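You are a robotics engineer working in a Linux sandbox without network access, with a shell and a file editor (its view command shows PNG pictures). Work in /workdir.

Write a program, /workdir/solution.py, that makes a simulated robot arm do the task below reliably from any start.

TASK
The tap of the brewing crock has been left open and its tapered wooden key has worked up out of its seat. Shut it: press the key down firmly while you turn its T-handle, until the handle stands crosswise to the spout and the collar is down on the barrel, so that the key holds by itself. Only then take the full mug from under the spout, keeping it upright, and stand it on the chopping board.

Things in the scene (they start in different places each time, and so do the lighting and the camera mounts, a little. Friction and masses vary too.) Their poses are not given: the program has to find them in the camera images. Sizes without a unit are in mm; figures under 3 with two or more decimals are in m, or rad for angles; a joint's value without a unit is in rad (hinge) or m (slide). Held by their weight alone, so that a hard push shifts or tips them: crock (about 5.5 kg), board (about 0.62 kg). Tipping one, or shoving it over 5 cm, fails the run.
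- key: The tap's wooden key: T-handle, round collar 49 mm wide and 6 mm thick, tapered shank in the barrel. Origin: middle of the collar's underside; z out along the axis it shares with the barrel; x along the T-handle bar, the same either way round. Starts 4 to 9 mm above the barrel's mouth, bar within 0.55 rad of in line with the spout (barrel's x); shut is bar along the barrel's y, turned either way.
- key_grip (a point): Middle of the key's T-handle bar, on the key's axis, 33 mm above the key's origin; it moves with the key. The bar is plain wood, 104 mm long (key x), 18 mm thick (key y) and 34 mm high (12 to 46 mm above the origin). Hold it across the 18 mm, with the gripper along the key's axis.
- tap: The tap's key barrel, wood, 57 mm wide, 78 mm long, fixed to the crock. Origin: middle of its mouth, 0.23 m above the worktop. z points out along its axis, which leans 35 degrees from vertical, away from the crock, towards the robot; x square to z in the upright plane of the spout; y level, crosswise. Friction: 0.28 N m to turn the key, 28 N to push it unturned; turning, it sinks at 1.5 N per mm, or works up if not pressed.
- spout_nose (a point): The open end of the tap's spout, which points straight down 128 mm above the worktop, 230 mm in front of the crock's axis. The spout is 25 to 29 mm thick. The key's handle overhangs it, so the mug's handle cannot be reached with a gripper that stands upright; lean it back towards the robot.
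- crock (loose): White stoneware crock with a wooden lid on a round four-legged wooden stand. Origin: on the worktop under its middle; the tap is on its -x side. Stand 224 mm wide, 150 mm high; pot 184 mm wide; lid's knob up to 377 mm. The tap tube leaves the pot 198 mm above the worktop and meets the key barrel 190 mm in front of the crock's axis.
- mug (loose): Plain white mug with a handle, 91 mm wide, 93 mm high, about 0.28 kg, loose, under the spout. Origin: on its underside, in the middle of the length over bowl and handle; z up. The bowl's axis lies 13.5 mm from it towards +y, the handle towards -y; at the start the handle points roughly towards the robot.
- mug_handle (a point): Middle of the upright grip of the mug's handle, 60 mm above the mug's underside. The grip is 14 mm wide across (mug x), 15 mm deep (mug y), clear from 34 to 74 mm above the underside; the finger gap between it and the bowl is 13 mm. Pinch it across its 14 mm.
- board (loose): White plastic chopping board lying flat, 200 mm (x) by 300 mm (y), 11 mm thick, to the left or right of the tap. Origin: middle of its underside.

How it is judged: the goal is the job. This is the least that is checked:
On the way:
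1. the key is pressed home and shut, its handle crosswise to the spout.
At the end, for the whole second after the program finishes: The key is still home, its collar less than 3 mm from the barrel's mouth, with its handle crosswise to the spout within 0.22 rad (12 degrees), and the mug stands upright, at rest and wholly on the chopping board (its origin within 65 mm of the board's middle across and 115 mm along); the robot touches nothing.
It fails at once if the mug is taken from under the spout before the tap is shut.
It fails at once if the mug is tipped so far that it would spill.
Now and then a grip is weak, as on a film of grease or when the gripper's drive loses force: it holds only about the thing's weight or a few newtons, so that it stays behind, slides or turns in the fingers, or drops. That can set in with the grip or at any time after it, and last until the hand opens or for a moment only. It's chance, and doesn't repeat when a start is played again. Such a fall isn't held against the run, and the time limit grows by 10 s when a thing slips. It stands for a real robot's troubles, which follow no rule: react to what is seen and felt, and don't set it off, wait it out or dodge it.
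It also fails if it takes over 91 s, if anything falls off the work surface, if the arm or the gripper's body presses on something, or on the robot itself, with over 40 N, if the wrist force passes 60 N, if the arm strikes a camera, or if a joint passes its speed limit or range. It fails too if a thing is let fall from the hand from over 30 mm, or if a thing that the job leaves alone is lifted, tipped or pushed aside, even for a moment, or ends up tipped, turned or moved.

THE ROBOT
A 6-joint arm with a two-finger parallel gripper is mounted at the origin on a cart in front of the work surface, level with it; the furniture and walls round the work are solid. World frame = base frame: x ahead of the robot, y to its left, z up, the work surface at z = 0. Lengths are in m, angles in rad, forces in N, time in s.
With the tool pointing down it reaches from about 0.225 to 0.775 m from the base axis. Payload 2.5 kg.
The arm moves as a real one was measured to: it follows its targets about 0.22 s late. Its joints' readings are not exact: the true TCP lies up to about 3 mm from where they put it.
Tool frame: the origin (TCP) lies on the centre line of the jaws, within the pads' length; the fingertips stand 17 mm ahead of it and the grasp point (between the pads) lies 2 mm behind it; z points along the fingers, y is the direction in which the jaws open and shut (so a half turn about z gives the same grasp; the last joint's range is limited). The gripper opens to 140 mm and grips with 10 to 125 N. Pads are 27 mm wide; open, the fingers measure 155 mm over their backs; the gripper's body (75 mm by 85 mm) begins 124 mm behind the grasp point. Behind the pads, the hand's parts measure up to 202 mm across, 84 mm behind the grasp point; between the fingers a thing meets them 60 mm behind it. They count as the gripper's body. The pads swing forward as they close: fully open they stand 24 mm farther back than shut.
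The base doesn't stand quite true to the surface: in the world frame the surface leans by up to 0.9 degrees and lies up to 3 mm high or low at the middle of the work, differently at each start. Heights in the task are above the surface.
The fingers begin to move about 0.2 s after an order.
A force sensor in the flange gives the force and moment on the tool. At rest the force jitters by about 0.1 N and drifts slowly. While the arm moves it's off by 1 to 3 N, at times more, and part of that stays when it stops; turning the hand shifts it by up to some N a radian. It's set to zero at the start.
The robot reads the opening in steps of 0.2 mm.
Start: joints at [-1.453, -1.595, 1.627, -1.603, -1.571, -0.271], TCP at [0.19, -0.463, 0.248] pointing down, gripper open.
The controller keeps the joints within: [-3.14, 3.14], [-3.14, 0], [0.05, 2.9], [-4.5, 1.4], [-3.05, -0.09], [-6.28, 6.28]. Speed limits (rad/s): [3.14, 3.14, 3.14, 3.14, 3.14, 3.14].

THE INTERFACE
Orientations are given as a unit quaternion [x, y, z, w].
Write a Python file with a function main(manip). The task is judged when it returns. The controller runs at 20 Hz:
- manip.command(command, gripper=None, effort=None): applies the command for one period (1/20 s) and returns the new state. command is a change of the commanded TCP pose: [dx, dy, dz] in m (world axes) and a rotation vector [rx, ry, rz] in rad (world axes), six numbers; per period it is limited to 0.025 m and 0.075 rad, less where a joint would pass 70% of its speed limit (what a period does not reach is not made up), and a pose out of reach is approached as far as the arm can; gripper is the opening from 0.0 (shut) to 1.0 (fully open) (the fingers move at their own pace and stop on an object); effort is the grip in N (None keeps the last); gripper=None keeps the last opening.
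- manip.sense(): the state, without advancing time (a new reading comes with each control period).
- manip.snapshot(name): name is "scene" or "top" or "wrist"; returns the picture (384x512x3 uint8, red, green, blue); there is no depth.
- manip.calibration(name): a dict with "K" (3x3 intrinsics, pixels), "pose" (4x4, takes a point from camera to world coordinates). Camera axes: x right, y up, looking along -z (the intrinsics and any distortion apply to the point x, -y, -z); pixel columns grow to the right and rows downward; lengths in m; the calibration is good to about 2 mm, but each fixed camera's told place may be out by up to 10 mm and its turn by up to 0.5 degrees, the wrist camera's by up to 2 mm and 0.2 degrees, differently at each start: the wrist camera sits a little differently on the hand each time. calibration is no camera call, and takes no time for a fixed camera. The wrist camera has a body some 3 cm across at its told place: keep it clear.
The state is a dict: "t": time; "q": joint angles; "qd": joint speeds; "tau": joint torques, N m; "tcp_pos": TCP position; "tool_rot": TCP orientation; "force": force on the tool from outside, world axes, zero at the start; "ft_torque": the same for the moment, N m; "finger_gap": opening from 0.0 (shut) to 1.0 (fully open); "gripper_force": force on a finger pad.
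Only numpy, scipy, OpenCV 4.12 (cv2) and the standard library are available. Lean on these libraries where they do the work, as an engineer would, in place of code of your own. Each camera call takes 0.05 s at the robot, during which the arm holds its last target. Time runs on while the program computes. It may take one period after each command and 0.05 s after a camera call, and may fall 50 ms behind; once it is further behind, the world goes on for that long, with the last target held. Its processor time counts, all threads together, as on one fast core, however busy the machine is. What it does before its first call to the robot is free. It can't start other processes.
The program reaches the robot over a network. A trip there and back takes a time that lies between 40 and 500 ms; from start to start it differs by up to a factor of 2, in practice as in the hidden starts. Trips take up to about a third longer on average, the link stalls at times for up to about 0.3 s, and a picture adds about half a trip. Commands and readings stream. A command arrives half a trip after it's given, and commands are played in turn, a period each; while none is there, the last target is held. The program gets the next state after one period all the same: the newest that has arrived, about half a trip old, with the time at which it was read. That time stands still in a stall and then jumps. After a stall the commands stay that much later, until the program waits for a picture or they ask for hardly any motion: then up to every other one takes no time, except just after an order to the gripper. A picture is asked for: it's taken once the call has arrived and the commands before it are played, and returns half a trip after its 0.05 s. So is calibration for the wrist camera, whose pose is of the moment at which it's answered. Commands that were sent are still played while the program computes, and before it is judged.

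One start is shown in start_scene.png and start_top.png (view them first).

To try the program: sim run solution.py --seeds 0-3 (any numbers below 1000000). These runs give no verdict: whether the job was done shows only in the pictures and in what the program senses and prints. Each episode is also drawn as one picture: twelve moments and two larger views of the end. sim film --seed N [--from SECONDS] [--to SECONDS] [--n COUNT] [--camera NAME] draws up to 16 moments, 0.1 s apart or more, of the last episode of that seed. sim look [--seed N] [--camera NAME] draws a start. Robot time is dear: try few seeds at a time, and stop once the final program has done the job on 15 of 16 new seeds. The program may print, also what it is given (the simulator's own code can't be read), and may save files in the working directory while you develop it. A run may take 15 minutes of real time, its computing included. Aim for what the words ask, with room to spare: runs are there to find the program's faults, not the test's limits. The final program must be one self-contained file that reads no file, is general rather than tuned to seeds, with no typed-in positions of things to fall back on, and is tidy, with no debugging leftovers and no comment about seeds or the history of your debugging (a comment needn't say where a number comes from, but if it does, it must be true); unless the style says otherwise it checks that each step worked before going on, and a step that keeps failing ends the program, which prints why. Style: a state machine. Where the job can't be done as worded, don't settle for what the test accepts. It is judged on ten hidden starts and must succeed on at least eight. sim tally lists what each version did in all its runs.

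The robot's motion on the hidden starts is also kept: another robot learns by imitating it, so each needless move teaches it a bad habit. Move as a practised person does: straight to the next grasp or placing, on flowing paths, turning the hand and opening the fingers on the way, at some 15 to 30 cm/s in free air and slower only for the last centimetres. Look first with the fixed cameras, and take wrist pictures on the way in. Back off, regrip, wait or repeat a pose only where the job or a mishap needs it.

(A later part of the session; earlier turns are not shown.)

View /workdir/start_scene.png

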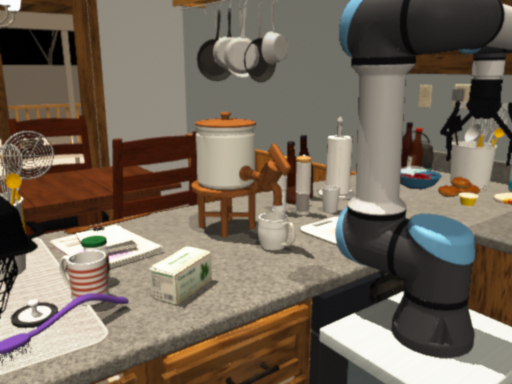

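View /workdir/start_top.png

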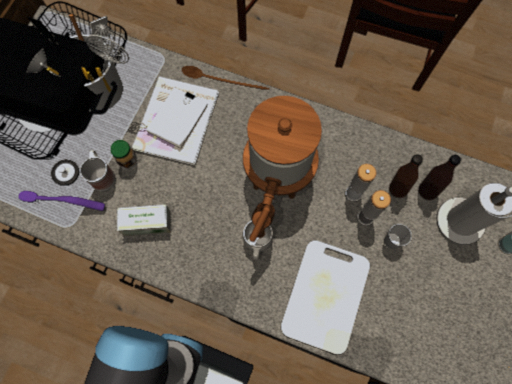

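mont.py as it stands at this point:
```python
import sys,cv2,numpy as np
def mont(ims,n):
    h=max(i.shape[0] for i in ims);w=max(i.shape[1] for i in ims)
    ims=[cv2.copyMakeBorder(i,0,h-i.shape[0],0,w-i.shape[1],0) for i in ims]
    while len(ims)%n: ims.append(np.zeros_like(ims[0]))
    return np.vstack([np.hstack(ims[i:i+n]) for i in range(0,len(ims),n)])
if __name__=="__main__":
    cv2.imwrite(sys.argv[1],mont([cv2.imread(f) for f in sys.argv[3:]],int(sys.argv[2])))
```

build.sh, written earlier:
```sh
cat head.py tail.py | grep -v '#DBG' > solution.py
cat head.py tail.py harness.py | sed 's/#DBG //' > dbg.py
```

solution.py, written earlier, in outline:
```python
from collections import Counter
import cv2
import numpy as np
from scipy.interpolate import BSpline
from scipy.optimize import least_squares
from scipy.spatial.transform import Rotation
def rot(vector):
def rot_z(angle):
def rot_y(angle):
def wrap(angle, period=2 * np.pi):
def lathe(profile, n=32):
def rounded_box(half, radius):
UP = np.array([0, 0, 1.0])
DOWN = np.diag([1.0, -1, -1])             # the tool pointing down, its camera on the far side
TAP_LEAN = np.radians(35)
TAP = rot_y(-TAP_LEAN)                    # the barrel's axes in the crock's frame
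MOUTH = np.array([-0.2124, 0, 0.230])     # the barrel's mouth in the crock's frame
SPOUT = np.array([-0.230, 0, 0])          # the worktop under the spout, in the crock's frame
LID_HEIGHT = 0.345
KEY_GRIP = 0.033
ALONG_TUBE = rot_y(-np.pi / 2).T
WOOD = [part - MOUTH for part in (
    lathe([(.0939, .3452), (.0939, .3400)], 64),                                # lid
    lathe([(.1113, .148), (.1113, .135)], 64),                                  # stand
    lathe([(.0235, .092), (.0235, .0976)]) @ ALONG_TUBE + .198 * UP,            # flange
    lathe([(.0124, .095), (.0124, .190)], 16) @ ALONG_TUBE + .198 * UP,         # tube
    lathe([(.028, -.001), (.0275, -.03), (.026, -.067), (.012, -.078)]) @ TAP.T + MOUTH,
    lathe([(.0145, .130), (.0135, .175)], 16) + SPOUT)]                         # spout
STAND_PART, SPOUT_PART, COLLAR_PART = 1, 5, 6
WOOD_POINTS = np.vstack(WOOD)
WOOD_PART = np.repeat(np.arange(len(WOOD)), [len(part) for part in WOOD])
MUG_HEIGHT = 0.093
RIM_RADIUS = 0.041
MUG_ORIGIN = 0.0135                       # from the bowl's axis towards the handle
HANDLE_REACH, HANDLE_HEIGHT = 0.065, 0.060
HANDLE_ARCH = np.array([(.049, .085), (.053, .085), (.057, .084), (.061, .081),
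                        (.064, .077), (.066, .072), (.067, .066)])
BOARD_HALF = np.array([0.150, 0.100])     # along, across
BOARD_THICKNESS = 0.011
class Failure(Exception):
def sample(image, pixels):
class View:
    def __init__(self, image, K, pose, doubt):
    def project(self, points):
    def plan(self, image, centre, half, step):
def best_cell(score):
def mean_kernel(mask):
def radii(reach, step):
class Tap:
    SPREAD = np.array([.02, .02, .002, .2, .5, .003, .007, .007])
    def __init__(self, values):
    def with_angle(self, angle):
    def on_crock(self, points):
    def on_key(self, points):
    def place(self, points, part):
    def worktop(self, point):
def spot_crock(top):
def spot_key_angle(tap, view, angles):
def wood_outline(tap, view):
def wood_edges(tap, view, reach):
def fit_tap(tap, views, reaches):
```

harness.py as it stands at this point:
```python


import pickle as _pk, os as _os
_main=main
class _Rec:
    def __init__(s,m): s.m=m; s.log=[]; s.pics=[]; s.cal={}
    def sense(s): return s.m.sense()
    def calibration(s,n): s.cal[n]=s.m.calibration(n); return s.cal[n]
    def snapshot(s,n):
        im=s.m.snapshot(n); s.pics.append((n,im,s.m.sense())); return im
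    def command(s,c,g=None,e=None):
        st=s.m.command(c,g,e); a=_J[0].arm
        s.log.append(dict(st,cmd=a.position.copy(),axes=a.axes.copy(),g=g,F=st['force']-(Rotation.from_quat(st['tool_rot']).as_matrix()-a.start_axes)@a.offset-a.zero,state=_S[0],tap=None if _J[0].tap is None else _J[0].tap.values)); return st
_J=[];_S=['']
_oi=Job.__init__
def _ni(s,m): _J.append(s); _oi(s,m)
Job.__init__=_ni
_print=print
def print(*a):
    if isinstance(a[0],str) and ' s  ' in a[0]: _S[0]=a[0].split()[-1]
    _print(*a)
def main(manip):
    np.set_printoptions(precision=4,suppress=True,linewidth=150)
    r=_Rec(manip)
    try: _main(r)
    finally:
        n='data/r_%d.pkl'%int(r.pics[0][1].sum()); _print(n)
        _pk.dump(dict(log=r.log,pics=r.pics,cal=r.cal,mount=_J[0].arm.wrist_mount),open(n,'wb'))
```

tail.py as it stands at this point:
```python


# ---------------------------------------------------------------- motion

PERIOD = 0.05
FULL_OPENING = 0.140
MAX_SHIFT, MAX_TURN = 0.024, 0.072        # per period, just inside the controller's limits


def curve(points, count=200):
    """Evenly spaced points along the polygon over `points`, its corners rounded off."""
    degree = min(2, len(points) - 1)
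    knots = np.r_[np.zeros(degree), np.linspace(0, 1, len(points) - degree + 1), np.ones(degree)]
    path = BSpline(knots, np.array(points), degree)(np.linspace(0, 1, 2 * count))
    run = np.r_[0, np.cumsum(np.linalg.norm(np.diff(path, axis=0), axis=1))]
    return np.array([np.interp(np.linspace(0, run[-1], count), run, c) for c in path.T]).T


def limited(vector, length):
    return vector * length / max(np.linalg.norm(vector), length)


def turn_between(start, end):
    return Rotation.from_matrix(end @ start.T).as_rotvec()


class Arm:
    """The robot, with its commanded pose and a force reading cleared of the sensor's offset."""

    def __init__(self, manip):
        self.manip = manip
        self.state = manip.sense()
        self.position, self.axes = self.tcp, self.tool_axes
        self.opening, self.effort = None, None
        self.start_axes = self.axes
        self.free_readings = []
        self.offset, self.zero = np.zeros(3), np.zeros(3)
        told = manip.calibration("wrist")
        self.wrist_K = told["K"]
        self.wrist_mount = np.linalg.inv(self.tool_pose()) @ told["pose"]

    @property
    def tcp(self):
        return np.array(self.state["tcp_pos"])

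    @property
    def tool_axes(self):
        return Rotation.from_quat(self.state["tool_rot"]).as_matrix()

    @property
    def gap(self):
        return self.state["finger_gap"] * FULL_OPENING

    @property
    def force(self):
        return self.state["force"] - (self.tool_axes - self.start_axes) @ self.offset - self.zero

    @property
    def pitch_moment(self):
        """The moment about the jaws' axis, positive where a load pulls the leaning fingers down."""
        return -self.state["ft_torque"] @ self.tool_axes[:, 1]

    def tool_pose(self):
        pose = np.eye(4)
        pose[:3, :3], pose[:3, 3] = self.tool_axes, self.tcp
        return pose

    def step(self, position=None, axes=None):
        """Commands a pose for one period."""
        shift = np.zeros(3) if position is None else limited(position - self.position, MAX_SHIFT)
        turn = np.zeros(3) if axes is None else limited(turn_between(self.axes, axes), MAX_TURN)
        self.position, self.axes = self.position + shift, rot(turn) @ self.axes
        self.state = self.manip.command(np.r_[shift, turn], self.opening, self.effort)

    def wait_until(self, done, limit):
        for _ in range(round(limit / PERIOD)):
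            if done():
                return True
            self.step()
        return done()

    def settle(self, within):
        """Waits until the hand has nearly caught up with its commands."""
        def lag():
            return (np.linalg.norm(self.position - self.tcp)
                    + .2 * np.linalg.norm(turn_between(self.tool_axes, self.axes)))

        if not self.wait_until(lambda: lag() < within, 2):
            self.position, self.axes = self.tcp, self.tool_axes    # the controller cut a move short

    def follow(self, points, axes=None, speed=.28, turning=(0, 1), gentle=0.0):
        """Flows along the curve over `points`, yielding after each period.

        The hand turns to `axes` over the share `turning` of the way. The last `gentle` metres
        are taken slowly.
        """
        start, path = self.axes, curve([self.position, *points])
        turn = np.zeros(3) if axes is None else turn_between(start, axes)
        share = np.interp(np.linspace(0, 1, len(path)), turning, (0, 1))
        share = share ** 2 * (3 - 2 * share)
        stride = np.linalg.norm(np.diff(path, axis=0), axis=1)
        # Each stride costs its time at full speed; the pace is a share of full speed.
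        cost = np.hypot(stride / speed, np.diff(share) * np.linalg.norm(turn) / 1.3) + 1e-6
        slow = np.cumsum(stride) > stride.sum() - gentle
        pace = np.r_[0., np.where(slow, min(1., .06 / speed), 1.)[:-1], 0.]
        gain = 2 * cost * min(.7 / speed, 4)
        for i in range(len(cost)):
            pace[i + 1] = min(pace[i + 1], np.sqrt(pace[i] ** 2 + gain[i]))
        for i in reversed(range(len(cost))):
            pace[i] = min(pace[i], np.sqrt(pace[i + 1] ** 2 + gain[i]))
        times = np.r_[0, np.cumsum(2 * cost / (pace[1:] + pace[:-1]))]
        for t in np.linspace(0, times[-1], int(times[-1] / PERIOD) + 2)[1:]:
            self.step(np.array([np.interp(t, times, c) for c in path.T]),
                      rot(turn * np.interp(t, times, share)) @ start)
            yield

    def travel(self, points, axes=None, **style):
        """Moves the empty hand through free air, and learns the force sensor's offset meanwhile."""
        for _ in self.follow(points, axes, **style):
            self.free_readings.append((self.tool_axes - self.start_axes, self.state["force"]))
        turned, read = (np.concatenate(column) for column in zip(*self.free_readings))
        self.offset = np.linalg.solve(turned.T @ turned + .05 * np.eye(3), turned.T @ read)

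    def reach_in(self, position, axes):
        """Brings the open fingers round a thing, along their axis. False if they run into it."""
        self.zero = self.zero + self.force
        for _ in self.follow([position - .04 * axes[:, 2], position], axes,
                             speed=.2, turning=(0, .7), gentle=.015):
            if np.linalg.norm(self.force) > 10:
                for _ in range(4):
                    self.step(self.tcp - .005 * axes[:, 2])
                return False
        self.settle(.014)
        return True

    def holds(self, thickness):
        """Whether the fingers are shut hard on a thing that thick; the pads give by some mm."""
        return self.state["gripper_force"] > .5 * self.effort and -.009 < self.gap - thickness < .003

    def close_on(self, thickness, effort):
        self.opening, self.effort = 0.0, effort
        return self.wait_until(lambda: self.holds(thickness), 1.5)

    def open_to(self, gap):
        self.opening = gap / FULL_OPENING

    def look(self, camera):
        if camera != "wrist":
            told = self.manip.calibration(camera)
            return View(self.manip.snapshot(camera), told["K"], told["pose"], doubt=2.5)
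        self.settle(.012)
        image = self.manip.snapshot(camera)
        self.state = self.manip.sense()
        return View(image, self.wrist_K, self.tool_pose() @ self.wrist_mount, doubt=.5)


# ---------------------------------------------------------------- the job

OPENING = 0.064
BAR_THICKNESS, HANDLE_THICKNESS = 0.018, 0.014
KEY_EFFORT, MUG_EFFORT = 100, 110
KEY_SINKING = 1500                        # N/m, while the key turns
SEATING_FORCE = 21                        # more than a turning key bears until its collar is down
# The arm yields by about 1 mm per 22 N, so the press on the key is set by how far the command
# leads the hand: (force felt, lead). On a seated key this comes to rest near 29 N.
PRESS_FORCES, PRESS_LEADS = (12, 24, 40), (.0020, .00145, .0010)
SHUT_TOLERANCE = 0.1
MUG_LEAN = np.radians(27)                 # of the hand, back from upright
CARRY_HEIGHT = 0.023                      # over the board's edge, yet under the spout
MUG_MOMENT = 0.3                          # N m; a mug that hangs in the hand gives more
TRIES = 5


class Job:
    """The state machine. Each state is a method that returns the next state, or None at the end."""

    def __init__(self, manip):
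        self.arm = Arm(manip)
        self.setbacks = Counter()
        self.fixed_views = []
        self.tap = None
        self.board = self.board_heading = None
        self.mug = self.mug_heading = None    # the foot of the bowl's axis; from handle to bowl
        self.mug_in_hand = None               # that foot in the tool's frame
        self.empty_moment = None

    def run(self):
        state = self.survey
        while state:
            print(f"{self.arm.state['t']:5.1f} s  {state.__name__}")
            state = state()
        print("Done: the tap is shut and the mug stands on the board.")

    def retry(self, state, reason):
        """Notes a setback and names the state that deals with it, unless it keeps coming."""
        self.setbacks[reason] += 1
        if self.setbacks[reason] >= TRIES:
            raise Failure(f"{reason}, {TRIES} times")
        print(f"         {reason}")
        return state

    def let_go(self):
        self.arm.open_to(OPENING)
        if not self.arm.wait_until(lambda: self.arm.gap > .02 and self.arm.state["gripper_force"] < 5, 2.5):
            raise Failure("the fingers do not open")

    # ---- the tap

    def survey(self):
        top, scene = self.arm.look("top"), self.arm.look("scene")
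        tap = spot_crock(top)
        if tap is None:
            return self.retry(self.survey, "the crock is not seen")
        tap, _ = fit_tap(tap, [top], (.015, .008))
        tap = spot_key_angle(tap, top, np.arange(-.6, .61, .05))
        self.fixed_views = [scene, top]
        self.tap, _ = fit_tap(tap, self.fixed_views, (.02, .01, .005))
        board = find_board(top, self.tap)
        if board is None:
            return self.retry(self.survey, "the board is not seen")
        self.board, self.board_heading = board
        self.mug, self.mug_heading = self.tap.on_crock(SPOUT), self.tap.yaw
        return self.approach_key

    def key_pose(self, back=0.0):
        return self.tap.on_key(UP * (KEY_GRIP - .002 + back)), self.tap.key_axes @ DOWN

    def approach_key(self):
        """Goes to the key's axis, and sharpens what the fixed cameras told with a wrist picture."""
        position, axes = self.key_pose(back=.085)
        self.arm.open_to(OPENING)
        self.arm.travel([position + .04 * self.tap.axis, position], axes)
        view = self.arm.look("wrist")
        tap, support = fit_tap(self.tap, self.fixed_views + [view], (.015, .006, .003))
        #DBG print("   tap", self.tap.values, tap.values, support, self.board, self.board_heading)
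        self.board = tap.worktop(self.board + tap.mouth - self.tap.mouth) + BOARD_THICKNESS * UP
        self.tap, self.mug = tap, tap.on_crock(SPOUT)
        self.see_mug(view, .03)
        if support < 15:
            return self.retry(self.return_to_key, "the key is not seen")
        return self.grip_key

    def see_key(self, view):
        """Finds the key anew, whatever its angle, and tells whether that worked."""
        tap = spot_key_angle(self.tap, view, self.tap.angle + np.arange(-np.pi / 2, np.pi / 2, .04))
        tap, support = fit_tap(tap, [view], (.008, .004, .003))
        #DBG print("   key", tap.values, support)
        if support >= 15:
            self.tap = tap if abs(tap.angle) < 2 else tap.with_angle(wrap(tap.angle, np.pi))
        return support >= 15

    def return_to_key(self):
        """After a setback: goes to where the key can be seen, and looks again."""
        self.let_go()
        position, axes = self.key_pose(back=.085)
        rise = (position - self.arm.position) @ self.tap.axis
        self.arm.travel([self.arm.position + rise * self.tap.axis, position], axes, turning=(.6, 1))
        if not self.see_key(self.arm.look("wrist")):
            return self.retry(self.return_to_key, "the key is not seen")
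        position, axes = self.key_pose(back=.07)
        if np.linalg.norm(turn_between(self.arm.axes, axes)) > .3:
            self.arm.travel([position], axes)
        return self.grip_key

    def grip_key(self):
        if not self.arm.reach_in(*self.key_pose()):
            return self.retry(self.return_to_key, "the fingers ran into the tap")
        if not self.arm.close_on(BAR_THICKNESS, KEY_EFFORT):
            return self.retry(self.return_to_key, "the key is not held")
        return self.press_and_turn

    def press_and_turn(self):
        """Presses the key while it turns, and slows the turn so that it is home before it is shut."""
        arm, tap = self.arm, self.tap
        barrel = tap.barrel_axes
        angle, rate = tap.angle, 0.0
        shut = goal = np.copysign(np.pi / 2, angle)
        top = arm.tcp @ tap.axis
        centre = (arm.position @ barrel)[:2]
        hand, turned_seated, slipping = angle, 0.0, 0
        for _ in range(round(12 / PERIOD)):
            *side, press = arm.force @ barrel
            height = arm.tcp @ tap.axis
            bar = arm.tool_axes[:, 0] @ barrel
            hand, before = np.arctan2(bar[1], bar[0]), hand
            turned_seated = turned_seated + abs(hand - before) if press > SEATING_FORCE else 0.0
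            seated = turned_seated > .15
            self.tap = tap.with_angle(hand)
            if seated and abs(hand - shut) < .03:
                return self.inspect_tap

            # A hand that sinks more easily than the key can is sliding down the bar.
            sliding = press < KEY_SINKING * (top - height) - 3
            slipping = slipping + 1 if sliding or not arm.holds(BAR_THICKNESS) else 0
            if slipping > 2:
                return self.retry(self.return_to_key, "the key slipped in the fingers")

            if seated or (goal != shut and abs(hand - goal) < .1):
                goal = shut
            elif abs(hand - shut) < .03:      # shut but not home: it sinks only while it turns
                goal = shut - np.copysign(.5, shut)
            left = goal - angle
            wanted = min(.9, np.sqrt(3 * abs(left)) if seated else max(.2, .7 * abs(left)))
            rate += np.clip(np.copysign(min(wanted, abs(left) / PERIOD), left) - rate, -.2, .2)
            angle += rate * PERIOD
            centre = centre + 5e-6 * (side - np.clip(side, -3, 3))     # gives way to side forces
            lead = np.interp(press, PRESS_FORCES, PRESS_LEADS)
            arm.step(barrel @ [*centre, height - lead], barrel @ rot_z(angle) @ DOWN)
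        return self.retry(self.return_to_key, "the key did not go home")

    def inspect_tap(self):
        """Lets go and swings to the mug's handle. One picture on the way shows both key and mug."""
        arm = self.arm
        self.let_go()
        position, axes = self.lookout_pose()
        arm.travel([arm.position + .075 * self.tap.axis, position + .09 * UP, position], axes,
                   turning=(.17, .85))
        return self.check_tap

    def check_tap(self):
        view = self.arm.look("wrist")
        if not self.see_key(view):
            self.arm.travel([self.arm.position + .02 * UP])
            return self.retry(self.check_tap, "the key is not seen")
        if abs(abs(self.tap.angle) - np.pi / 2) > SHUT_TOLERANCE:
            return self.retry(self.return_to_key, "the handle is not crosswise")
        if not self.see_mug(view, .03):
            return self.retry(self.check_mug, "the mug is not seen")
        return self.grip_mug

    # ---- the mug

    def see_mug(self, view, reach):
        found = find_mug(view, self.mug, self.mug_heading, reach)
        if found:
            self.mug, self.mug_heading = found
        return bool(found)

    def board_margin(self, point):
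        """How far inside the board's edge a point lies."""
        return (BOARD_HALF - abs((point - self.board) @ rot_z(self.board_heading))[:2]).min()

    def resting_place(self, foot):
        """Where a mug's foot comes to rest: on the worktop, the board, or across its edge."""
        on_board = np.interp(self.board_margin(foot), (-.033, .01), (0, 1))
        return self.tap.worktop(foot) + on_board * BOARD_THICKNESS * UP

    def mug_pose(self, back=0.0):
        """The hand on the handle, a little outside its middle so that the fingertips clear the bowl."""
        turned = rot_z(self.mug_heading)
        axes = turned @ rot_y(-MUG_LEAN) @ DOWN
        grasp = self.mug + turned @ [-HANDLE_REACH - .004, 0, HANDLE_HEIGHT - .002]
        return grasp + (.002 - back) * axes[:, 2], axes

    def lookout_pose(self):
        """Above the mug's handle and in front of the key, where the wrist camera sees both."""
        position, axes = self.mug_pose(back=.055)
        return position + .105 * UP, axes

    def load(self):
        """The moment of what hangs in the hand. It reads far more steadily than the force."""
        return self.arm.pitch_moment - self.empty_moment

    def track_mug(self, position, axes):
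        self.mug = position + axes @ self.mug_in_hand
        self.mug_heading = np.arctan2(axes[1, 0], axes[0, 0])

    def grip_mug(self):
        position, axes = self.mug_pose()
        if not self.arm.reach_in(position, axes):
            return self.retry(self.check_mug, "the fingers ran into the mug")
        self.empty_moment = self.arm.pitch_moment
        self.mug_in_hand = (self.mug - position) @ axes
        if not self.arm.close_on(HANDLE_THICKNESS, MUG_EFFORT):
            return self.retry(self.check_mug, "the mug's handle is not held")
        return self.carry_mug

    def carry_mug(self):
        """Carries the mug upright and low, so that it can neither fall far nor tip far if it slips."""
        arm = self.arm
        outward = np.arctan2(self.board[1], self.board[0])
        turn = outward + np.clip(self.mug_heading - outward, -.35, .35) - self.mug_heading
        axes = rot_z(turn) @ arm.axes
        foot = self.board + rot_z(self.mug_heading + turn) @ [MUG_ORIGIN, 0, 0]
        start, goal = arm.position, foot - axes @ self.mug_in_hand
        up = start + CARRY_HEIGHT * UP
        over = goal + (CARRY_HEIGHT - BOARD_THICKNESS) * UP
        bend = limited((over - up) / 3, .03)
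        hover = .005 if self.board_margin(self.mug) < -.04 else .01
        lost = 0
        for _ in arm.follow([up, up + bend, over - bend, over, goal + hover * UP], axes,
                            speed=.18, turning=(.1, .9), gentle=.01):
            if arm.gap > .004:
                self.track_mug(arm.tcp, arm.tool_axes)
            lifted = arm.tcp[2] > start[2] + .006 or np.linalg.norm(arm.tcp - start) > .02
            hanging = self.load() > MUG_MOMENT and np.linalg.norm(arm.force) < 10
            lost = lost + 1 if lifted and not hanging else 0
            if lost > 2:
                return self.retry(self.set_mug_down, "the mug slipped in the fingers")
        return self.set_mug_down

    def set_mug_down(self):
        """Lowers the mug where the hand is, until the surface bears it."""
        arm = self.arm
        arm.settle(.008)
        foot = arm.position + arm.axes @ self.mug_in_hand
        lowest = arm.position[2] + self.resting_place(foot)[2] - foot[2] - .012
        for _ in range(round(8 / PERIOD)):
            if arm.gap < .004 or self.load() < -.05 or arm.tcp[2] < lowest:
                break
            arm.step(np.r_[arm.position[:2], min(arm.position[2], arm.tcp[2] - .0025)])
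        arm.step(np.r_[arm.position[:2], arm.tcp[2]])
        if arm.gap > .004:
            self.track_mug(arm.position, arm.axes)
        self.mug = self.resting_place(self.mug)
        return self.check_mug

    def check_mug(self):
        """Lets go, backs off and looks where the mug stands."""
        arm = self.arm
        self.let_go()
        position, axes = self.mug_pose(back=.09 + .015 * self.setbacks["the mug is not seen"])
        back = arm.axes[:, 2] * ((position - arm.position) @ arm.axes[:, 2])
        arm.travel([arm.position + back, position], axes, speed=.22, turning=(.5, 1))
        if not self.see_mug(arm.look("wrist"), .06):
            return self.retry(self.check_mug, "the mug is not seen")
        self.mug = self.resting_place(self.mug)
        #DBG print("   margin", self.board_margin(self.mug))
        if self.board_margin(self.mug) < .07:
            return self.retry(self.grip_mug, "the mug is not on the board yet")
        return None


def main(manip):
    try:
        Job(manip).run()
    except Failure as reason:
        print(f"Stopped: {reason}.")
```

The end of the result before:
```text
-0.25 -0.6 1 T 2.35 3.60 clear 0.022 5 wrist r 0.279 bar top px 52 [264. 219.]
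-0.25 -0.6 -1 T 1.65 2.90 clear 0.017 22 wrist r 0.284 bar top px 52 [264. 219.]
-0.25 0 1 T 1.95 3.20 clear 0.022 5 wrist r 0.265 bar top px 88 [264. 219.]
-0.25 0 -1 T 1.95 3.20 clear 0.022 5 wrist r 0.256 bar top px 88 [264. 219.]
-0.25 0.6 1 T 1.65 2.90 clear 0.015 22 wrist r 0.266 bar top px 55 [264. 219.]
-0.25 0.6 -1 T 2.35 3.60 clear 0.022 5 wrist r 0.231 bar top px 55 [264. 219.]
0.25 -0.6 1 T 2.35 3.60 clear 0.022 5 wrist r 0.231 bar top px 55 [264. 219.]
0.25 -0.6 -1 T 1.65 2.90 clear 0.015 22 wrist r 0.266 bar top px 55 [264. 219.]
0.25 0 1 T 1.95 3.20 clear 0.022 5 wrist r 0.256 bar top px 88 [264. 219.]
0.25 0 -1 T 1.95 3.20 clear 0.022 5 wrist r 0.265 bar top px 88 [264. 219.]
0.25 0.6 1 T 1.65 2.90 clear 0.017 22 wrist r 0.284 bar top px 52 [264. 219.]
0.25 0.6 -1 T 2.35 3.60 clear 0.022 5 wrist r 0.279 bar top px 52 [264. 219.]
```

```bash
cd /workdir; sed -i "s/    try: _main(r)/    try: _main(r); r.snapshot('scene')/" harness.py; sh build.sh; sim run dbg.py --seeds 4-9 | grep -v drawn
```

```text
seed 4: ran (20.43 s, 0.17 s of it while the program computed)
  peaks (forces smoothed over 0.04 s; joint_speed as a share of its limit): {'wrist_N': 26.95, 'joint_speed': 0.45}
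  printed:
      0.0 s  survey
      0.0 s  approach_key
       tap [ 0.5646  0.0436  0.23   -0.1908  0.3579  0.0055  0.0008  0.0011] [ 0.5756  0.0425  0.2312 -0.1765  0.381   0.008  -0.0077 -0.0003] 37 [0.463  0.3052 0.011 ] -1.1102230246251565e-15
       cand [0.5573 0.0358 0.0012] rim 0.19 handle 0.47 at -0.49
      4.2 s  grip_key
      5.8 s  press_and_turn
      9.4 s  inspect_tap
     12.0 s  check_tap
       key [ 0.5746  0.0412  0.2313 -0.1807  1.5456  0.0034  0.0012  0.0086] 102
       cand [0.5543 0.0368 0.0012] rim 0.51 handle 0.85 at -0.49
     12.5 s  grip_mug
     14.4 s  carry_mug
     16.3 s  set_mug_down
     17.3 s  check_mug
       cand [0.4872 0.3069 0.0133] rim 0.42 handle 0.51 at 0.24
       margin 0.09705147865114601
    Done: the tap is shut and the mug stands on the board.
    data/r_58768694.pkl
seed 5: ran (21.35 s, 0.17 s of it while the program computed)
  peaks (forces smoothed over 0.04 s; joint_speed as a share of its limit): {'wrist_N': 24.85, 'joint_speed': 0.3}
  printed:
      0.0 s  survey
      0.0 s  approach_key
       tap [ 0.5592  0.0485  0.2299 -0.0964 -0.0306  0.0051  0.0022  0.0003] [ 0.5621  0.0489  0.23   -0.0904 -0.0024  0.0071  0.0057 -0.0032] 46 [ 0.4576 -0.2853  0.0109] -0.1047197551196608
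       cand [ 0.5343  0.0448 -0.    ] rim 0.49 handle 0.84 at -0.54
      4.0 s  grip_key
      5.7 s  press_and_turn
      9.6 s  inspect_tap
     11.7 s  check_tap
       key [ 0.5641  0.0497  0.2279 -0.0953 -1.5558  0.004   0.0041  0.0022] 92
       cand [ 0.5323  0.0438 -0.    ] rim 0.46 handle 0.76 at -0.54
     12.2 s  grip_mug
     14.1 s  carry_mug
     16.5 s  set_mug_down
     18.0 s  check_mug
       cand [ 0.4732 -0.2928  0.0076] rim 0.43 handle 0.42 at -0.52
       margin 0.09346187922055608
    Done: the tap is shut and the mug stands on the board.
    data/r_56529202.pkl
seed 6: ran (21.77 s, 0.16 s of it while the program computed)
  peaks (forces smoothed over 0.04 s; joint_speed as a share of its limit): {'wrist_N': 27.72, 'joint_speed': 0.37}
  printed:
      0.0 s  survey
      0.0 s  approach_key
       tap [ 0.5476 -0.0039  0.2306 -0.0477 -0.2909  0.0058  0.0007  0.    ] [ 0.544  -0.0039  0.2341 -0.0472 -0.262   0.0072  0.0001  0.001 ] 37 [ 0.458  -0.2909  0.0116] 0.10471975511965859
       cand [ 0.5332 -0.003   0.0041] rim 0.21 handle 0.79 at -0.19
      4.1 s  grip_key
      5.7 s  press_and_turn
      9.6 s  inspect_tap
     11.9 s  check_tap
       key [ 0.5453 -0.0047  0.2342 -0.0445 -1.5599  0.0041 -0.0017  0.0094] 103
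       cand [ 0.5322 -0.004   0.0041] rim 0.42 handle 0.93 at -0.23
     12.6 s  grip_mug
     14.9 s  carry_mug
     16.9 s  set_mug_down
     18.3 s  check_mug
       cand [ 0.4676 -0.2939  0.0164] rim 0.38 handle 0.57 at -0.21
       margin 0.09559414871351742
    Done: the tap is shut and the mug stands on the board.
    data/r_50472079.pkl
seed 7: ran (21.31 s, 0.17 s of it while the program computed)
  peaks (forces smoothed over 0.04 s; joint_speed as a share of its limit): {'wrist_N': 31.56, 'joint_speed': 0.39}
  printed:
      0.0 s  survey
      0.0 s  approach_key
       tap [ 0.5442  0.0609  0.2298 -0.1155  0.2373  0.0055  0.0015 -0.0008] [ 0.5478  0.0639  0.2317 -0.1124  0.2521  0.008   0.0035 -0.0047] 35 [0.4669 0.2973 0.0108] -0.1047197551196608
      4.4 s  grip_key
      6.1 s  press_and_turn
      9.8 s  inspect_tap
     12.2 s  check_tap
       key [ 0.5474  0.0638  0.2313 -0.1107  1.5462  0.0038  0.0005 -0.0029] 98
       cand [0.5274 0.0777 0.0017] rim 0.36 handle 0.93 at 0.18
     13.0 s  grip_mug
     15.1 s  carry_mug
     16.8 s  set_mug_down
     17.9 s  check_mug
       cand [0.4857 0.3042 0.0122] rim 0.48 handle 0.59 at 0.26
       margin 0.09451516671216233
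    Done: the tap is shut and the mug stands on the board.
    data/r_49980825.pkl
seed 8: ran (21.29 s, 0.17 s of it while the program computed)
  peaks (forces smoothed over 0.04 s; joint_speed as a share of its limit): {'wrist_N': 29.23, 'joint_speed': 0.4}
  printed:
      0.0 s  survey
      0.0 s  approach_key
       tap [0.534  0.0185 0.2307 0.1259 0.0508 0.0064 0.0005 0.0004] [ 0.5327  0.0241  0.2304  0.1313  0.0729  0.0073 -0.003  -0.0007] 38 [ 0.4564 -0.3076  0.0117] -0.1047197551196608
       cand [0.5204 0.0181 0.0004] rim 0.41 handle 0.80 at 0.01
      4.1 s  grip_key
      5.7 s  press_and_turn
      9.3 s  inspect_tap
     11.7 s  check_tap
       key [ 0.5326  0.0233  0.2303  0.1287  1.5443  0.0026 -0.0012  0.0044] 103
       cand [0.5194 0.0171 0.0004] rim 0.43 handle 0.90 at 0.01
     12.3 s  grip_mug
     14.3 s  carry_mug
     16.6 s  set_mug_down
     17.9 s  check_mug
       cand [ 0.4693 -0.3051  0.012 ] rim 0.43 handle 0.48 at -0.24
       margin 0.0983396204476882
    Done: the tap is shut and the mug stands on the board.
    data/r_59684858.pkl
seed 9: ran (20.71 s, 0.15 s of it while the program computed)
  peaks (forces smoothed over 0.04 s; joint_speed as a share of its limit): {'wrist_N': 29.02, 'joint_speed': 0.37}
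  printed:
      0.0 s  survey
      0.0 s  approach_key
       tap [ 0.5702 -0.0459  0.2299  0.121   0.1718  0.0062 -0.0003  0.0006] [ 0.5675 -0.0457  0.2308  0.1286  0.179   0.0071 -0.0055 -0.0008] 36 [ 0.4566 -0.2941  0.0109] -0.1047197551196608
      4.0 s  grip_key
      5.6 s  press_and_turn
      9.2 s  inspect_tap
     11.6 s  check_tap
       key [ 0.5677 -0.048   0.2304  0.133   1.5401  0.0042 -0.001   0.0034] 49
       cand [ 0.5472 -0.0372  0.0008] rim 0.32 handle 0.69 at 0.52
     12.1 s  grip_mug
     14.3 s  carry_mug
     16.2 s  set_mug_down
     17.4 s  check_mug
       cand [ 0.469  -0.2969  0.012 ] rim 0.48 handle 0.63 at -0.18
       margin 0.09859413491167279
    Done: the tap is shut and the mug stands on the board.
    data/r_58827808.pkl
6 run
```

```bash
cd /workdir; cat > t7.py <<'E'
import pickle,sys
from solution import *
from mont import mont
ims=[]
for f in sys.argv[1:]:
    d=pickle.load(open(f,'rb'));L=[l for l in d['log'] if l['state']=='press_and_turn'];tap=Tap(L[0]['tap'])
    z=np.array([(L[0]['tcp_pos']-l['tcp_pos'])@tap.axis*1e3 for l in L]);F=np.array([l['F']@tap.axis for l in L])
    print(f,' '.join('%.1f/%.0f'%(a,b) for a,b in zip(z[::4],F[::4])))
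    sc=[p[1] for p in d['pics'] if p[0]=='scene'];v=View(sc[0],**d['cal']['scene'],doubt=1);c=v.project(tap.mouth).astype(int)-32
    ims+=[cv2.resize(s[c[1]:c[1]+64,c[0]:c[0]+64,::-1],(384,384),interpolation=cv2.INTER_CUBIC) for s in (sc[0],sc[-1])]
    w=[p[1] for p in d['pics'] if p[0]=='wrist']
    ims+=[cv2.resize(w[0][140:300,180:340,::-1],(384,384),interpolation=cv2.INTER_CUBIC),cv2.resize(w[1][20:260,140:380,::-1],(384,384),interpolation=cv2.INTER_CUBIC)]
cv2.imwrite('m.png',mont(ims,4))
E
python3 t7.py data/r_58768694.pkl data/r_56529202.pkl data/r_49980825.pkl data/r_59684858.pkl data/r_58827808.pkl
```

View /workdir/m.png

```text
data/r_58768694.pkl 0.0/9 0.2/17 0.8/19 1.5/7 2.3/8 3.0/10 3.9/11 4.6/12 5.4/14 6.1/16 6.7/18 7.1/21 7.4/23 7.6/24 7.8/24 7.9/25 7.9/26 8.0/25
data/r_56529202.pkl 0.0/10 0.1/17 0.9/17 1.6/8 2.3/8 3.1/10 4.0/10 4.7/12 5.5/13 6.2/13 6.9/15 7.5/17 7.9/20 8.2/21 8.4/22 8.5/23 8.6/24 8.7/24 8.7/25 8.8/24
data/r_49980825.pkl 0.0/10 0.0/11 0.6/28 1.4/7 1.7/9 2.6/10 3.3/11 4.0/12 4.7/13 5.3/14 6.0/15 6.6/16 6.9/26 7.2/27 7.2/28 7.2/30 7.2/30 7.2/30 7.2/29
data/r_59684858.pkl 0.0/11 0.1/16 0.8/21 1.4/7 2.1/8 2.9/9 3.7/11 4.4/12 5.1/13 5.9/14 6.5/15 7.0/24 7.3/25 7.5/25 7.6/27 7.7/28 7.7/28 7.8/28
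data/r_58827808.pkl 0.0/12 0.1/15 0.8/20 1.5/8 2.2/9 3.1/11 3.7/12 4.6/12 5.3/13 6.1/15 6.7/16 7.2/21 7.5/24 7.7/26 7.8/27 7.9/27 7.9/28 8.0/28
```

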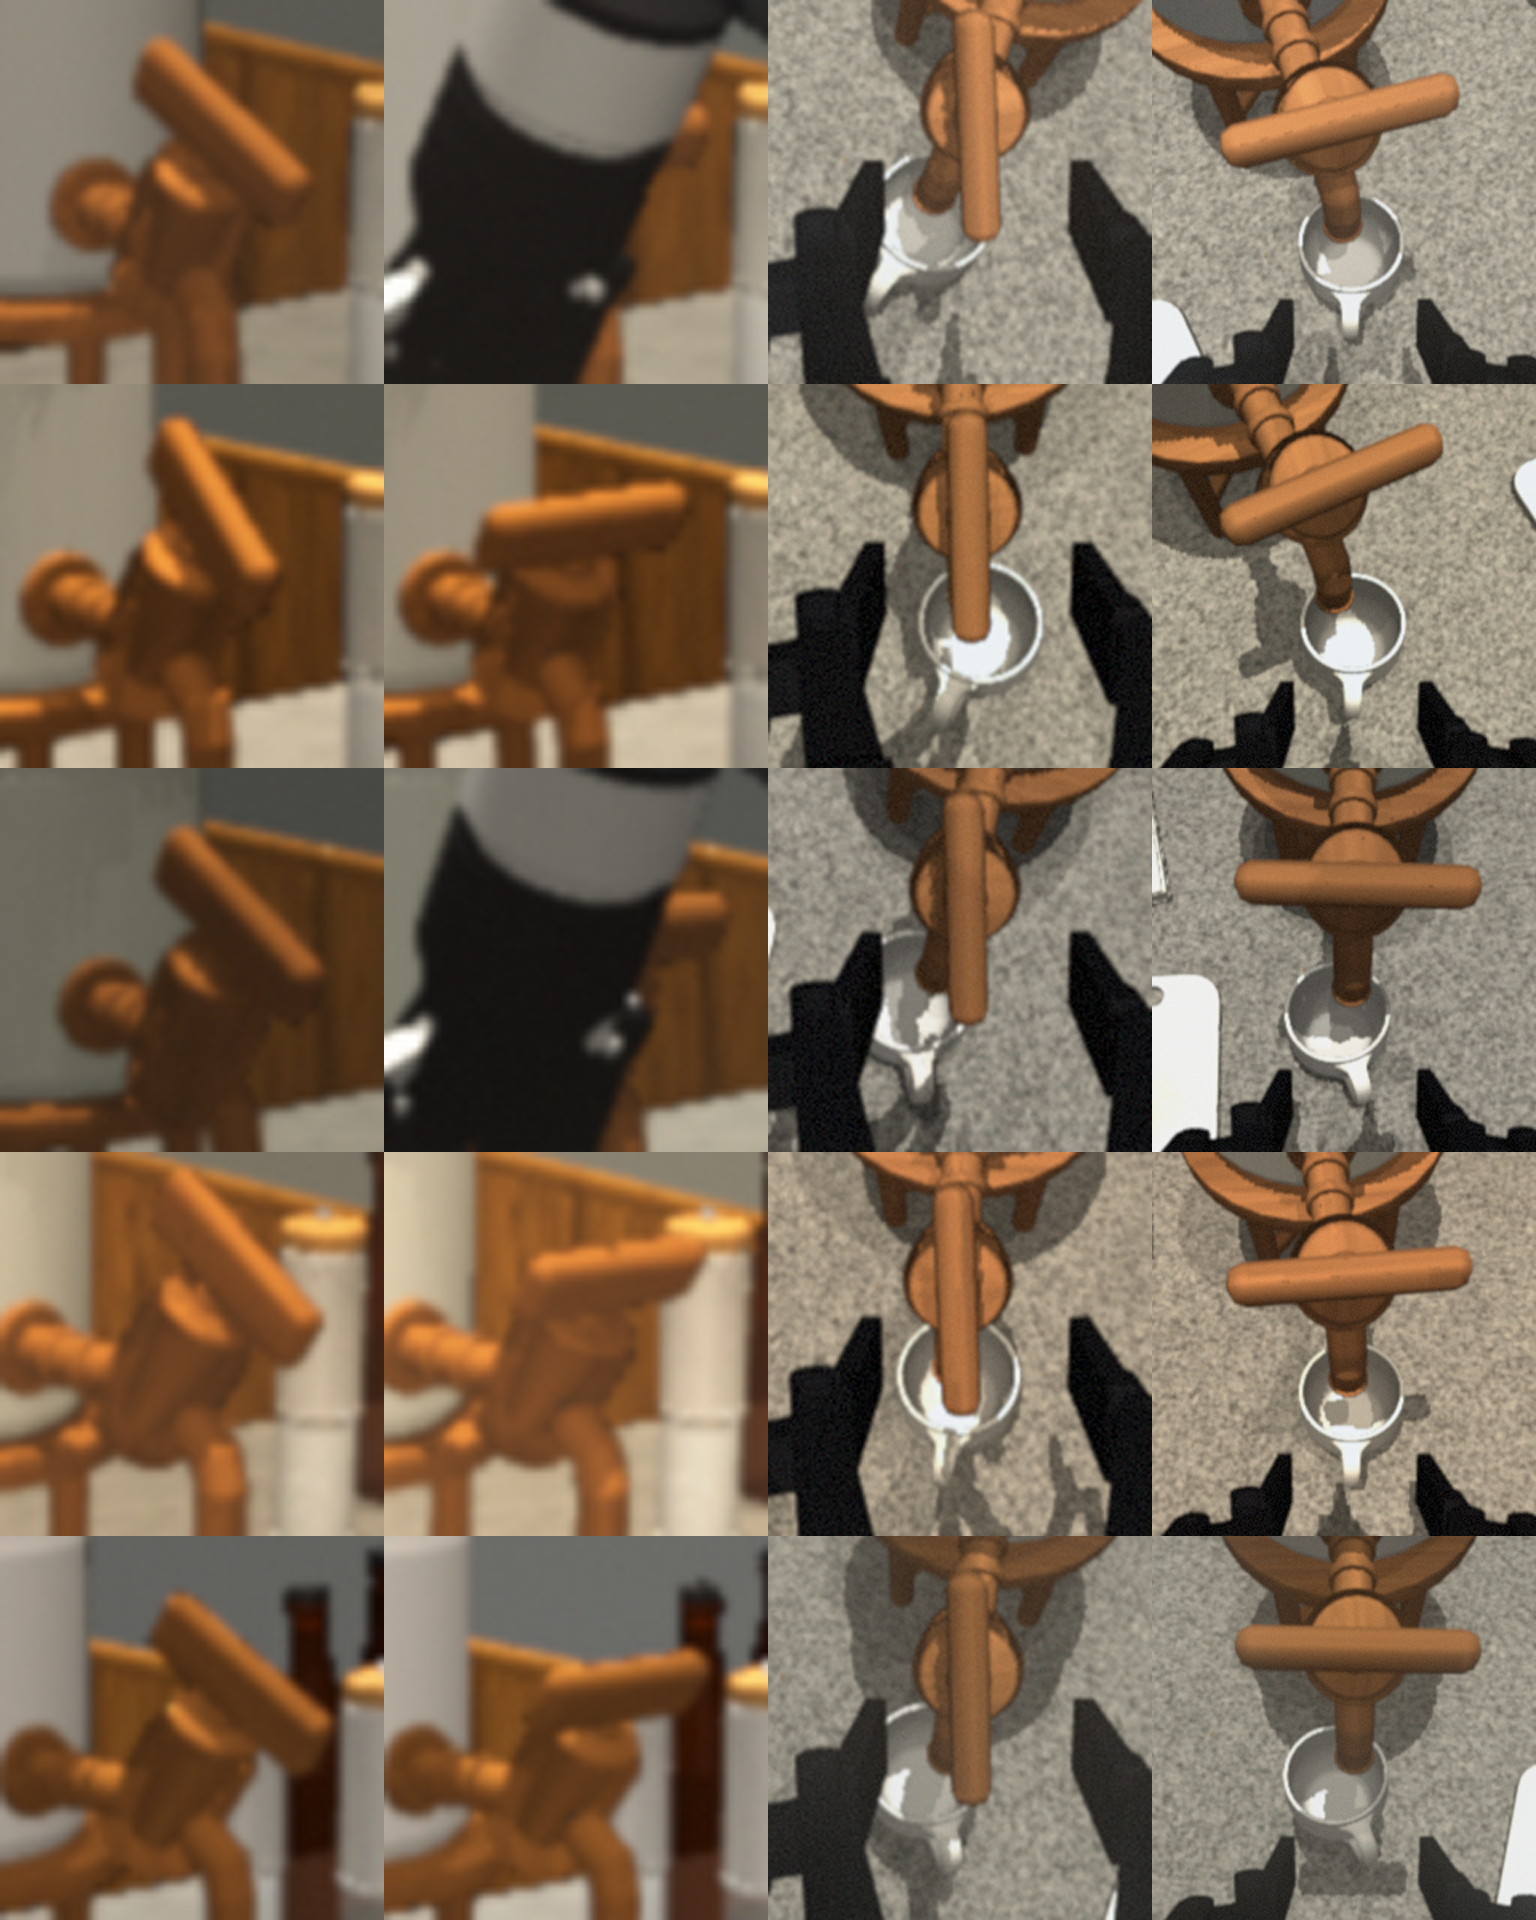

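```bash
cd /workdir; cat > t8.py <<'E'
import pickle,glob,sys
from solution import *
for f in sys.argv[1:]:
    d=pickle.load(open(f,'rb'));pm=lambda l:-l['ft_torque']@Rotation.from_quat(l['tool_rot']).as_matrix()[:,1]
    G=[l for l in d['log'] if l['state']=='grip_mug' and l['finger_gap']>.44];e=pm(G[-1])
    L=[l for l in d['log'] if l['state'] in('carry_mug','lift_mug')];z0=L[0]['tcp_pos'][2]
    v=np.array([pm(l)-e for l in L if l['tcp_pos'][2]>z0+.004]);F=[np.linalg.norm(l['F']) for l in L if l['tcp_pos'][2]>z0+.004]
    S=[l for l in d['log'] if l['state'] in('set_mug_down','check_mug')]
    print(f,'min %.2f med %.2f max %.2f Fmax %.1f gap %.1f'%(v.min(),np.median(v),v.max(),max(F),L[-1]['finger_gap']*140),np.round([pm(l)-e for l in L[4:14]],2),'setdown dz %.1f Fz %.0f'%(1e3*(min(l['tcp_pos'][2] for l in S)-L[-1]['cmd'][2]),max(l['F'][2] for l in S)))
E
python3 t8.py data/r_*
```

```text
data/r_49980825.pkl min 0.57 med 0.63 max 0.71 Fmax 5.0 gap 9.0 [-0.12 -0.35  0.04  0.78  0.73  0.71  0.67  0.58  0.57  0.59] setdown dz -3.3 Fz 12
data/r_50472079.pkl min 0.65 med 0.71 max 0.77 Fmax 5.1 gap 9.0 [-0.18 -0.39  0.3   0.56  0.8   0.77  0.7   0.65  0.67  0.69] setdown dz -5.1 Fz 12
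data/r_56529202.pkl min 0.59 med 0.68 max 0.79 Fmax 4.5 gap 9.3 [-0.4   0.01  0.71  0.81  0.79  0.73  0.67  0.68  0.66  0.69] setdown dz -6.9 Fz 9
data/r_58058153.pkl min 0.61 med 0.64 max 0.75 Fmax 4.8 gap 8.8 [-0.19 -0.19  0.26  0.61  0.64  0.68  0.72  0.75  0.74  0.68] setdown dz -5.8 Fz 12
data/r_58768694.pkl min 0.33 med 0.45 max 0.49 Fmax 4.0 gap 9.6 [-0.28  0.25  0.57  0.52  0.46  0.36  0.33  0.35  0.41  0.44] setdown dz -3.0 Fz 11
data/r_58827808.pkl min 0.38 med 0.56 max 0.59 Fmax 3.5 gap 9.0 [-0.45  0.18  0.68  0.62  0.53  0.44  0.38  0.4   0.45  0.49] setdown dz -4.2 Fz 13
data/r_59684858.pkl min 0.57 med 0.64 max 0.66 Fmax 5.6 gap 9.0 [-0.43  0.27  0.79  0.72  0.72  0.62  0.57  0.58  0.58  0.59] setdown dz -5.2 Fz 9
data/r_59738001.pkl min 0.46 med 0.51 max 0.60 Fmax 4.3 gap 8.8 [-0.4   0.03  0.71  0.62  0.6   0.54  0.47  0.46  0.48  0.5 ] setdown dz -6.4 Fz 11
data/r_60884803.pkl min 0.56 med 0.58 max 0.70 Fmax 4.1 gap 8.8 [-0.3   0.14  0.75  0.69  0.7   0.65  0.61  0.59  0.57  0.56] setdown dz -7.0 Fz 9
```

```bash
cd /workdir; python3 - <<'E'
s=open('tail.py').read()
s=s.replace("speed=.28, turning=(0, 1), gentle=0.0):","speed=.28, acceleration=.7, turning=(0, 1), gentle=0.0):")
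s=s.replace("min(.7 / speed, 4)","acceleration / speed")
s=s.replace("(.0020, .00145, .0010)","(.0020, .00165, .0012)").replace("comes to rest near 29 N","comes to rest near 30 N")
s=s.replace("MUG_MOMENT = 0.3                          # N m; a mug that hangs in the hand gives more\n",
"MUG_MOMENT = 0.28                         # N m; a mug that hangs freely in the hand gives more\nEMPTY_GAP = 0.004                         # fingers nearer than this hold nothing\n")
a=s.index("        return self.carry_mug\n");b=s.index("    def check_mug")
s=s[:a]+'''        return self.lift_mug

    def lift_mug(self):
        arm = self.arm
        floor = arm.position[2]
        for _ in arm.follow([arm.position + CARRY_HEIGHT * UP], speed=.1, acceleration=.5):
            pass
        arm.wait_until(lambda: arm.tcp[2] > floor + .003, 1.5)
        if not arm.wait_until(lambda: self.load() > MUG_MOMENT, .2):
            return self.retry(self.catch_mug, "the mug slipped in the fingers")
        return self.carry_mug

    def carry_mug(self):
        """Carries the mug upright and low, so that it can neither fall far nor tip far if it slips."""
        arm = self.arm
        outward = np.arctan2(self.board[1], self.board[0])
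        turn = outward + np.clip(self.mug_heading - outward, -.35, .35) - self.mug_heading
        axes = rot_z(turn) @ arm.axes
        foot = self.board + rot_z(self.mug_heading + turn) @ [MUG_ORIGIN, 0, 0]
        goal = foot - axes @ self.mug_in_hand
        over = goal + (CARRY_HEIGHT - BOARD_THICKNESS) * UP
        bend = limited((over - arm.position) / 2, .03)
        # The height of the grip is less sure on a mug that was picked up from the board's edge.
        hover = .005 if self.board_margin(self.mug) < -.04 else .01
        loads, lost = [], 0
        for _ in arm.follow([over - bend, over, goal + hover * UP], axes,
                            speed=.16, acceleration=.4, turning=(.05, .95), gentle=.01):
            self.track_mug()
            loads.append(self.load())
            hanging = loads[-1] > max(MUG_MOMENT, .6 * np.median(loads)) and np.linalg.norm(arm.force) < 10
            lost = 0 if hanging else lost + 1
            if lost >= 2:
                return self.retry(self.catch_mug, "the mug slipped in the fingers")
        return self.set_mug_down

    def lower_mug(self, until_load):
        """Lowers the hand where it is, until the surface has taken the load down to `until_load`."""
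        arm = self.arm
        arm.settle(.008)
        foot = arm.position + arm.axes @ self.mug_in_hand
        lowest = arm.position[2] + self.resting_place(foot)[2] - foot[2] - .012
        for _ in range(round(8 / PERIOD)):
            self.track_mug()
            if arm.gap < EMPTY_GAP or self.load() < until_load or arm.tcp[2] < lowest:
                break
            arm.step(np.r_[arm.position[:2], min(arm.position[2], arm.tcp[2] - .0025)])
        arm.step(np.r_[arm.position[:2], arm.tcp[2]])
        self.mug = self.resting_place(self.mug)

    def set_mug_down(self):
        self.lower_mug(until_load=0)
        return self.check_mug

    def catch_mug(self):
        """After a slip: brakes, and presses the mug lightly down, which rights it if it has turned."""
        self.arm.step(np.r_[self.arm.tcp[:2], self.arm.position[2]])
        self.lower_mug(until_load=-.4)
        return self.check_mug

'''+s[b:]
s=s.replace('''    def track_mug(self, position, axes):
        self.mug = position + axes @ self.mug_in_hand
        self.mug_heading = np.arctan2(axes[1, 0], axes[0, 0])
''','''    def track_mug(self):
        """Takes the mug to be where the hand is, as long as the handle is between the fingers."""
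        if self.arm.gap > EMPTY_GAP:
            axes = self.arm.tool_axes
            self.mug = self.arm.tcp + axes @ self.mug_in_hand
            self.mug_heading = np.arctan2(axes[1, 0], axes[0, 0])
''')
open('tail.py','w').write(s)
E
cat > fault.py <<'E'

_n=int(open('fault_n').read()); open('fault_n','w').write(str(_n+1))
# (state, ticks into it, gripper override or None, effort, duration)
_FA=[[('press_and_turn',25,None,10,999),('lift_mug',0,None,10,999)],
     [('press_and_turn',55,.0185/.14,10,999),('carry_mug',17,.0135/.14,10,999)],
     [('carry_mug',26,None,10,999)],
     [('carry_mug',8,.03/.14,10,8)],
     [('carry_mug',22,.0135/.14,10,999)],
     [('carry_mug',30,.0135/.14,10,3)]][_n]
_oc=_Rec.command;_cnt={};_on={}
def _fc(s,c,g=None,e=None):
    _cnt[_S[0]]=_cnt.get(_S[0],0)+1
    for f in _FA:
        if f not in _on and _S[0]==f[0] and _cnt[f[0]]>f[1]: _on[f]=f[4];_print('FAULT',f,s.m.sense()['t'])
        if _on.get(f,0)>0:
            if g>0: _on[f]=0
            else: _on[f]-=1; g,e=(g if f[2] is None else f[2]),f[3]
    return _oc(s,c,g,e)
_Rec.command=_fc
E
echo 'cat dbg.py fault.py > dbg_fault.py' >> build.sh; sh build.sh; echo 0 > fault_n; for s in 10 11 12; do sim run dbg_fault.py --seeds $s; done
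```

```text
seed 10: ran (21.54 s, 0.16 s of it while the program computed)
  peaks (forces smoothed over 0.04 s; joint_speed as a share of its limit): {'wrist_N': 31.46, 'joint_speed': 0.29}
  printed:
      0.0 s  survey
      0.0 s  approach_key
       tap [ 0.5695  0.0021  0.2303 -0.1574  0.1987  0.0063  0.0023  0.0009] [ 0.5724  0.0052  0.2311 -0.146   0.2204  0.0076  0.0019  0.0037] 35 [0.4619 0.3114 0.0113] -0.1047197551196608
       cand [0.5521 0.0072 0.0011] rim 0.15 handle 0.86 at 0.18
       cand [0.5731 0.0322 0.0011] rim 0.10 handle 0.28 at 0.46
      3.9 s  grip_key
      5.8 s  press_and_turn
    FAULT ('press_and_turn', 25, None, 10, 999) 7.0083
      9.7 s  inspect_tap
     11.9 s  check_tap
       key [ 0.5708  0.0056  0.2314 -0.1529  1.5456  0.0025  0.0031  0.0085] 103
       cand [0.5511 0.0062 0.0011] rim 0.35 handle 0.89 at 0.18
     12.4 s  grip_mug
     14.4 s  lift_mug
    FAULT ('lift_mug', 0, None, 10, 999) 14.4417
     14.9 s  carry_mug
     17.3 s  set_mug_down
     18.4 s  check_mug
       cand [0.48   0.3188 0.0141] rim 0.42 handle 0.50 at 0.26
       margin 0.09412776731387286
    Done: the tap is shut and the mug stands on the board.
    data/r_61194637.pkl
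seed 10 drawn, picture: /workdir/pics/film_17_10.png
1 run
seed 11: ran (32.73 s, 0.14 s of it while the program computed)
  peaks (forces smoothed over 0.04 s; joint_speed as a share of its limit): {'wrist_N': 29.46, 'joint_speed': 0.48}
  printed:
      0.0 s  survey
      0.0 s  approach_key
       tap [ 0.5057  0.0461  0.2296 -0.2046  0.0346  0.0059  0.      0.0008] [ 0.5183  0.0446  0.227  -0.2029  0.0039  0.007  -0.0083 -0.0015] 38 [0.4523 0.3016 0.0106] -1.1102230246251565e-15
       cand [ 0.4964  0.0503 -0.0031] rim 0.46 handle 0.68 at -0.54
      4.2 s  grip_key
      5.9 s  press_and_turn
    FAULT ('press_and_turn', 55, 0.13214285714285712, 10, 999) 8.675
             the key slipped in the fingers
      9.2 s  return_to_key
       key [ 0.5202  0.0428  0.2295 -0.1979  1.3472  0.0039 -0.0059 -0.0083] 61
     10.9 s  grip_key
     12.6 s  press_and_turn
     14.0 s  inspect_tap
     16.7 s  check_tap
       key [ 0.5185  0.0457  0.2288 -0.2093  2.7972  0.0033 -0.0051  0.0001] 14
             the key is not seen
     17.7 s  check_tap
       key [ 0.5202  0.0444  0.2294 -0.2021  1.5537  0.0023 -0.0021 -0.0012] 92
       cand [ 0.4964  0.0513 -0.0031] rim 0.48 handle 0.89 at -0.56
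     18.2 s  grip_mug
     20.4 s  lift_mug
     20.9 s  carry_mug
    FAULT ('carry_mug', 17, 0.09642857142857142, 10, 999) 21.7417
             the mug slipped in the fingers
     22.7 s  catch_mug
     26.4 s  check_mug
             the mug is not seen
     28.2 s  check_mug
             the mug is not seen
     28.9 s  check_mug
             the mug is not seen
     29.6 s  check_mug
             the mug is not seen
     30.4 s  check_mug
    Stopped: the mug is not seen, 5 times.
    data/r_56845067.pkl
seed 11 drawn, picture: /workdir/pics/film_18_11.png
1 run
seed 12: ran (20.68 s, 0.16 s of it while the program computed)
  peaks (forces smoothed over 0.04 s; joint_speed as a share of its limit): {'wrist_N': 26.73, 'joint_speed': 0.47}
  printed:
      0.0 s  survey
      0.0 s  approach_key
       tap [ 0.5204  0.079   0.2305 -0.1427  0.3659  0.0055 -0.0003 -0.0024] [ 0.525   0.0793  0.2321 -0.1367  0.3796  0.0076 -0.0066 -0.0058] 39 [0.4675 0.3094 0.0115] -1.1102230246251565e-15
       cand [0.5079 0.0662 0.002 ] rim 0.16 handle 0.24 at -0.52
      4.0 s  grip_key
      5.6 s  press_and_turn
      9.2 s  inspect_tap
     11.8 s  check_tap
       key [ 0.527   0.0773  0.2304 -0.14    1.5496  0.003  -0.0004 -0.0046] 103
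       cand [0.5029 0.0702 0.002 ] rim 0.48 handle 0.78 at -0.52
     12.1 s  grip_mug
     14.1 s  lift_mug
     14.6 s  carry_mug
    FAULT ('carry_mug', 26, None, 10, 999) 15.8583
     16.5 s  set_mug_down
     17.6 s  check_mug
       cand [0.4863 0.3138 0.0111] rim 0.44 handle 0.39 at 0.25
       margin 0.09588434598351632
    Done: the tap is shut and the mug stands on the board.
    data/r_58233119.pkl
seed 12 drawn, picture: /workdir/pics/film_19_12.png
1 run
```

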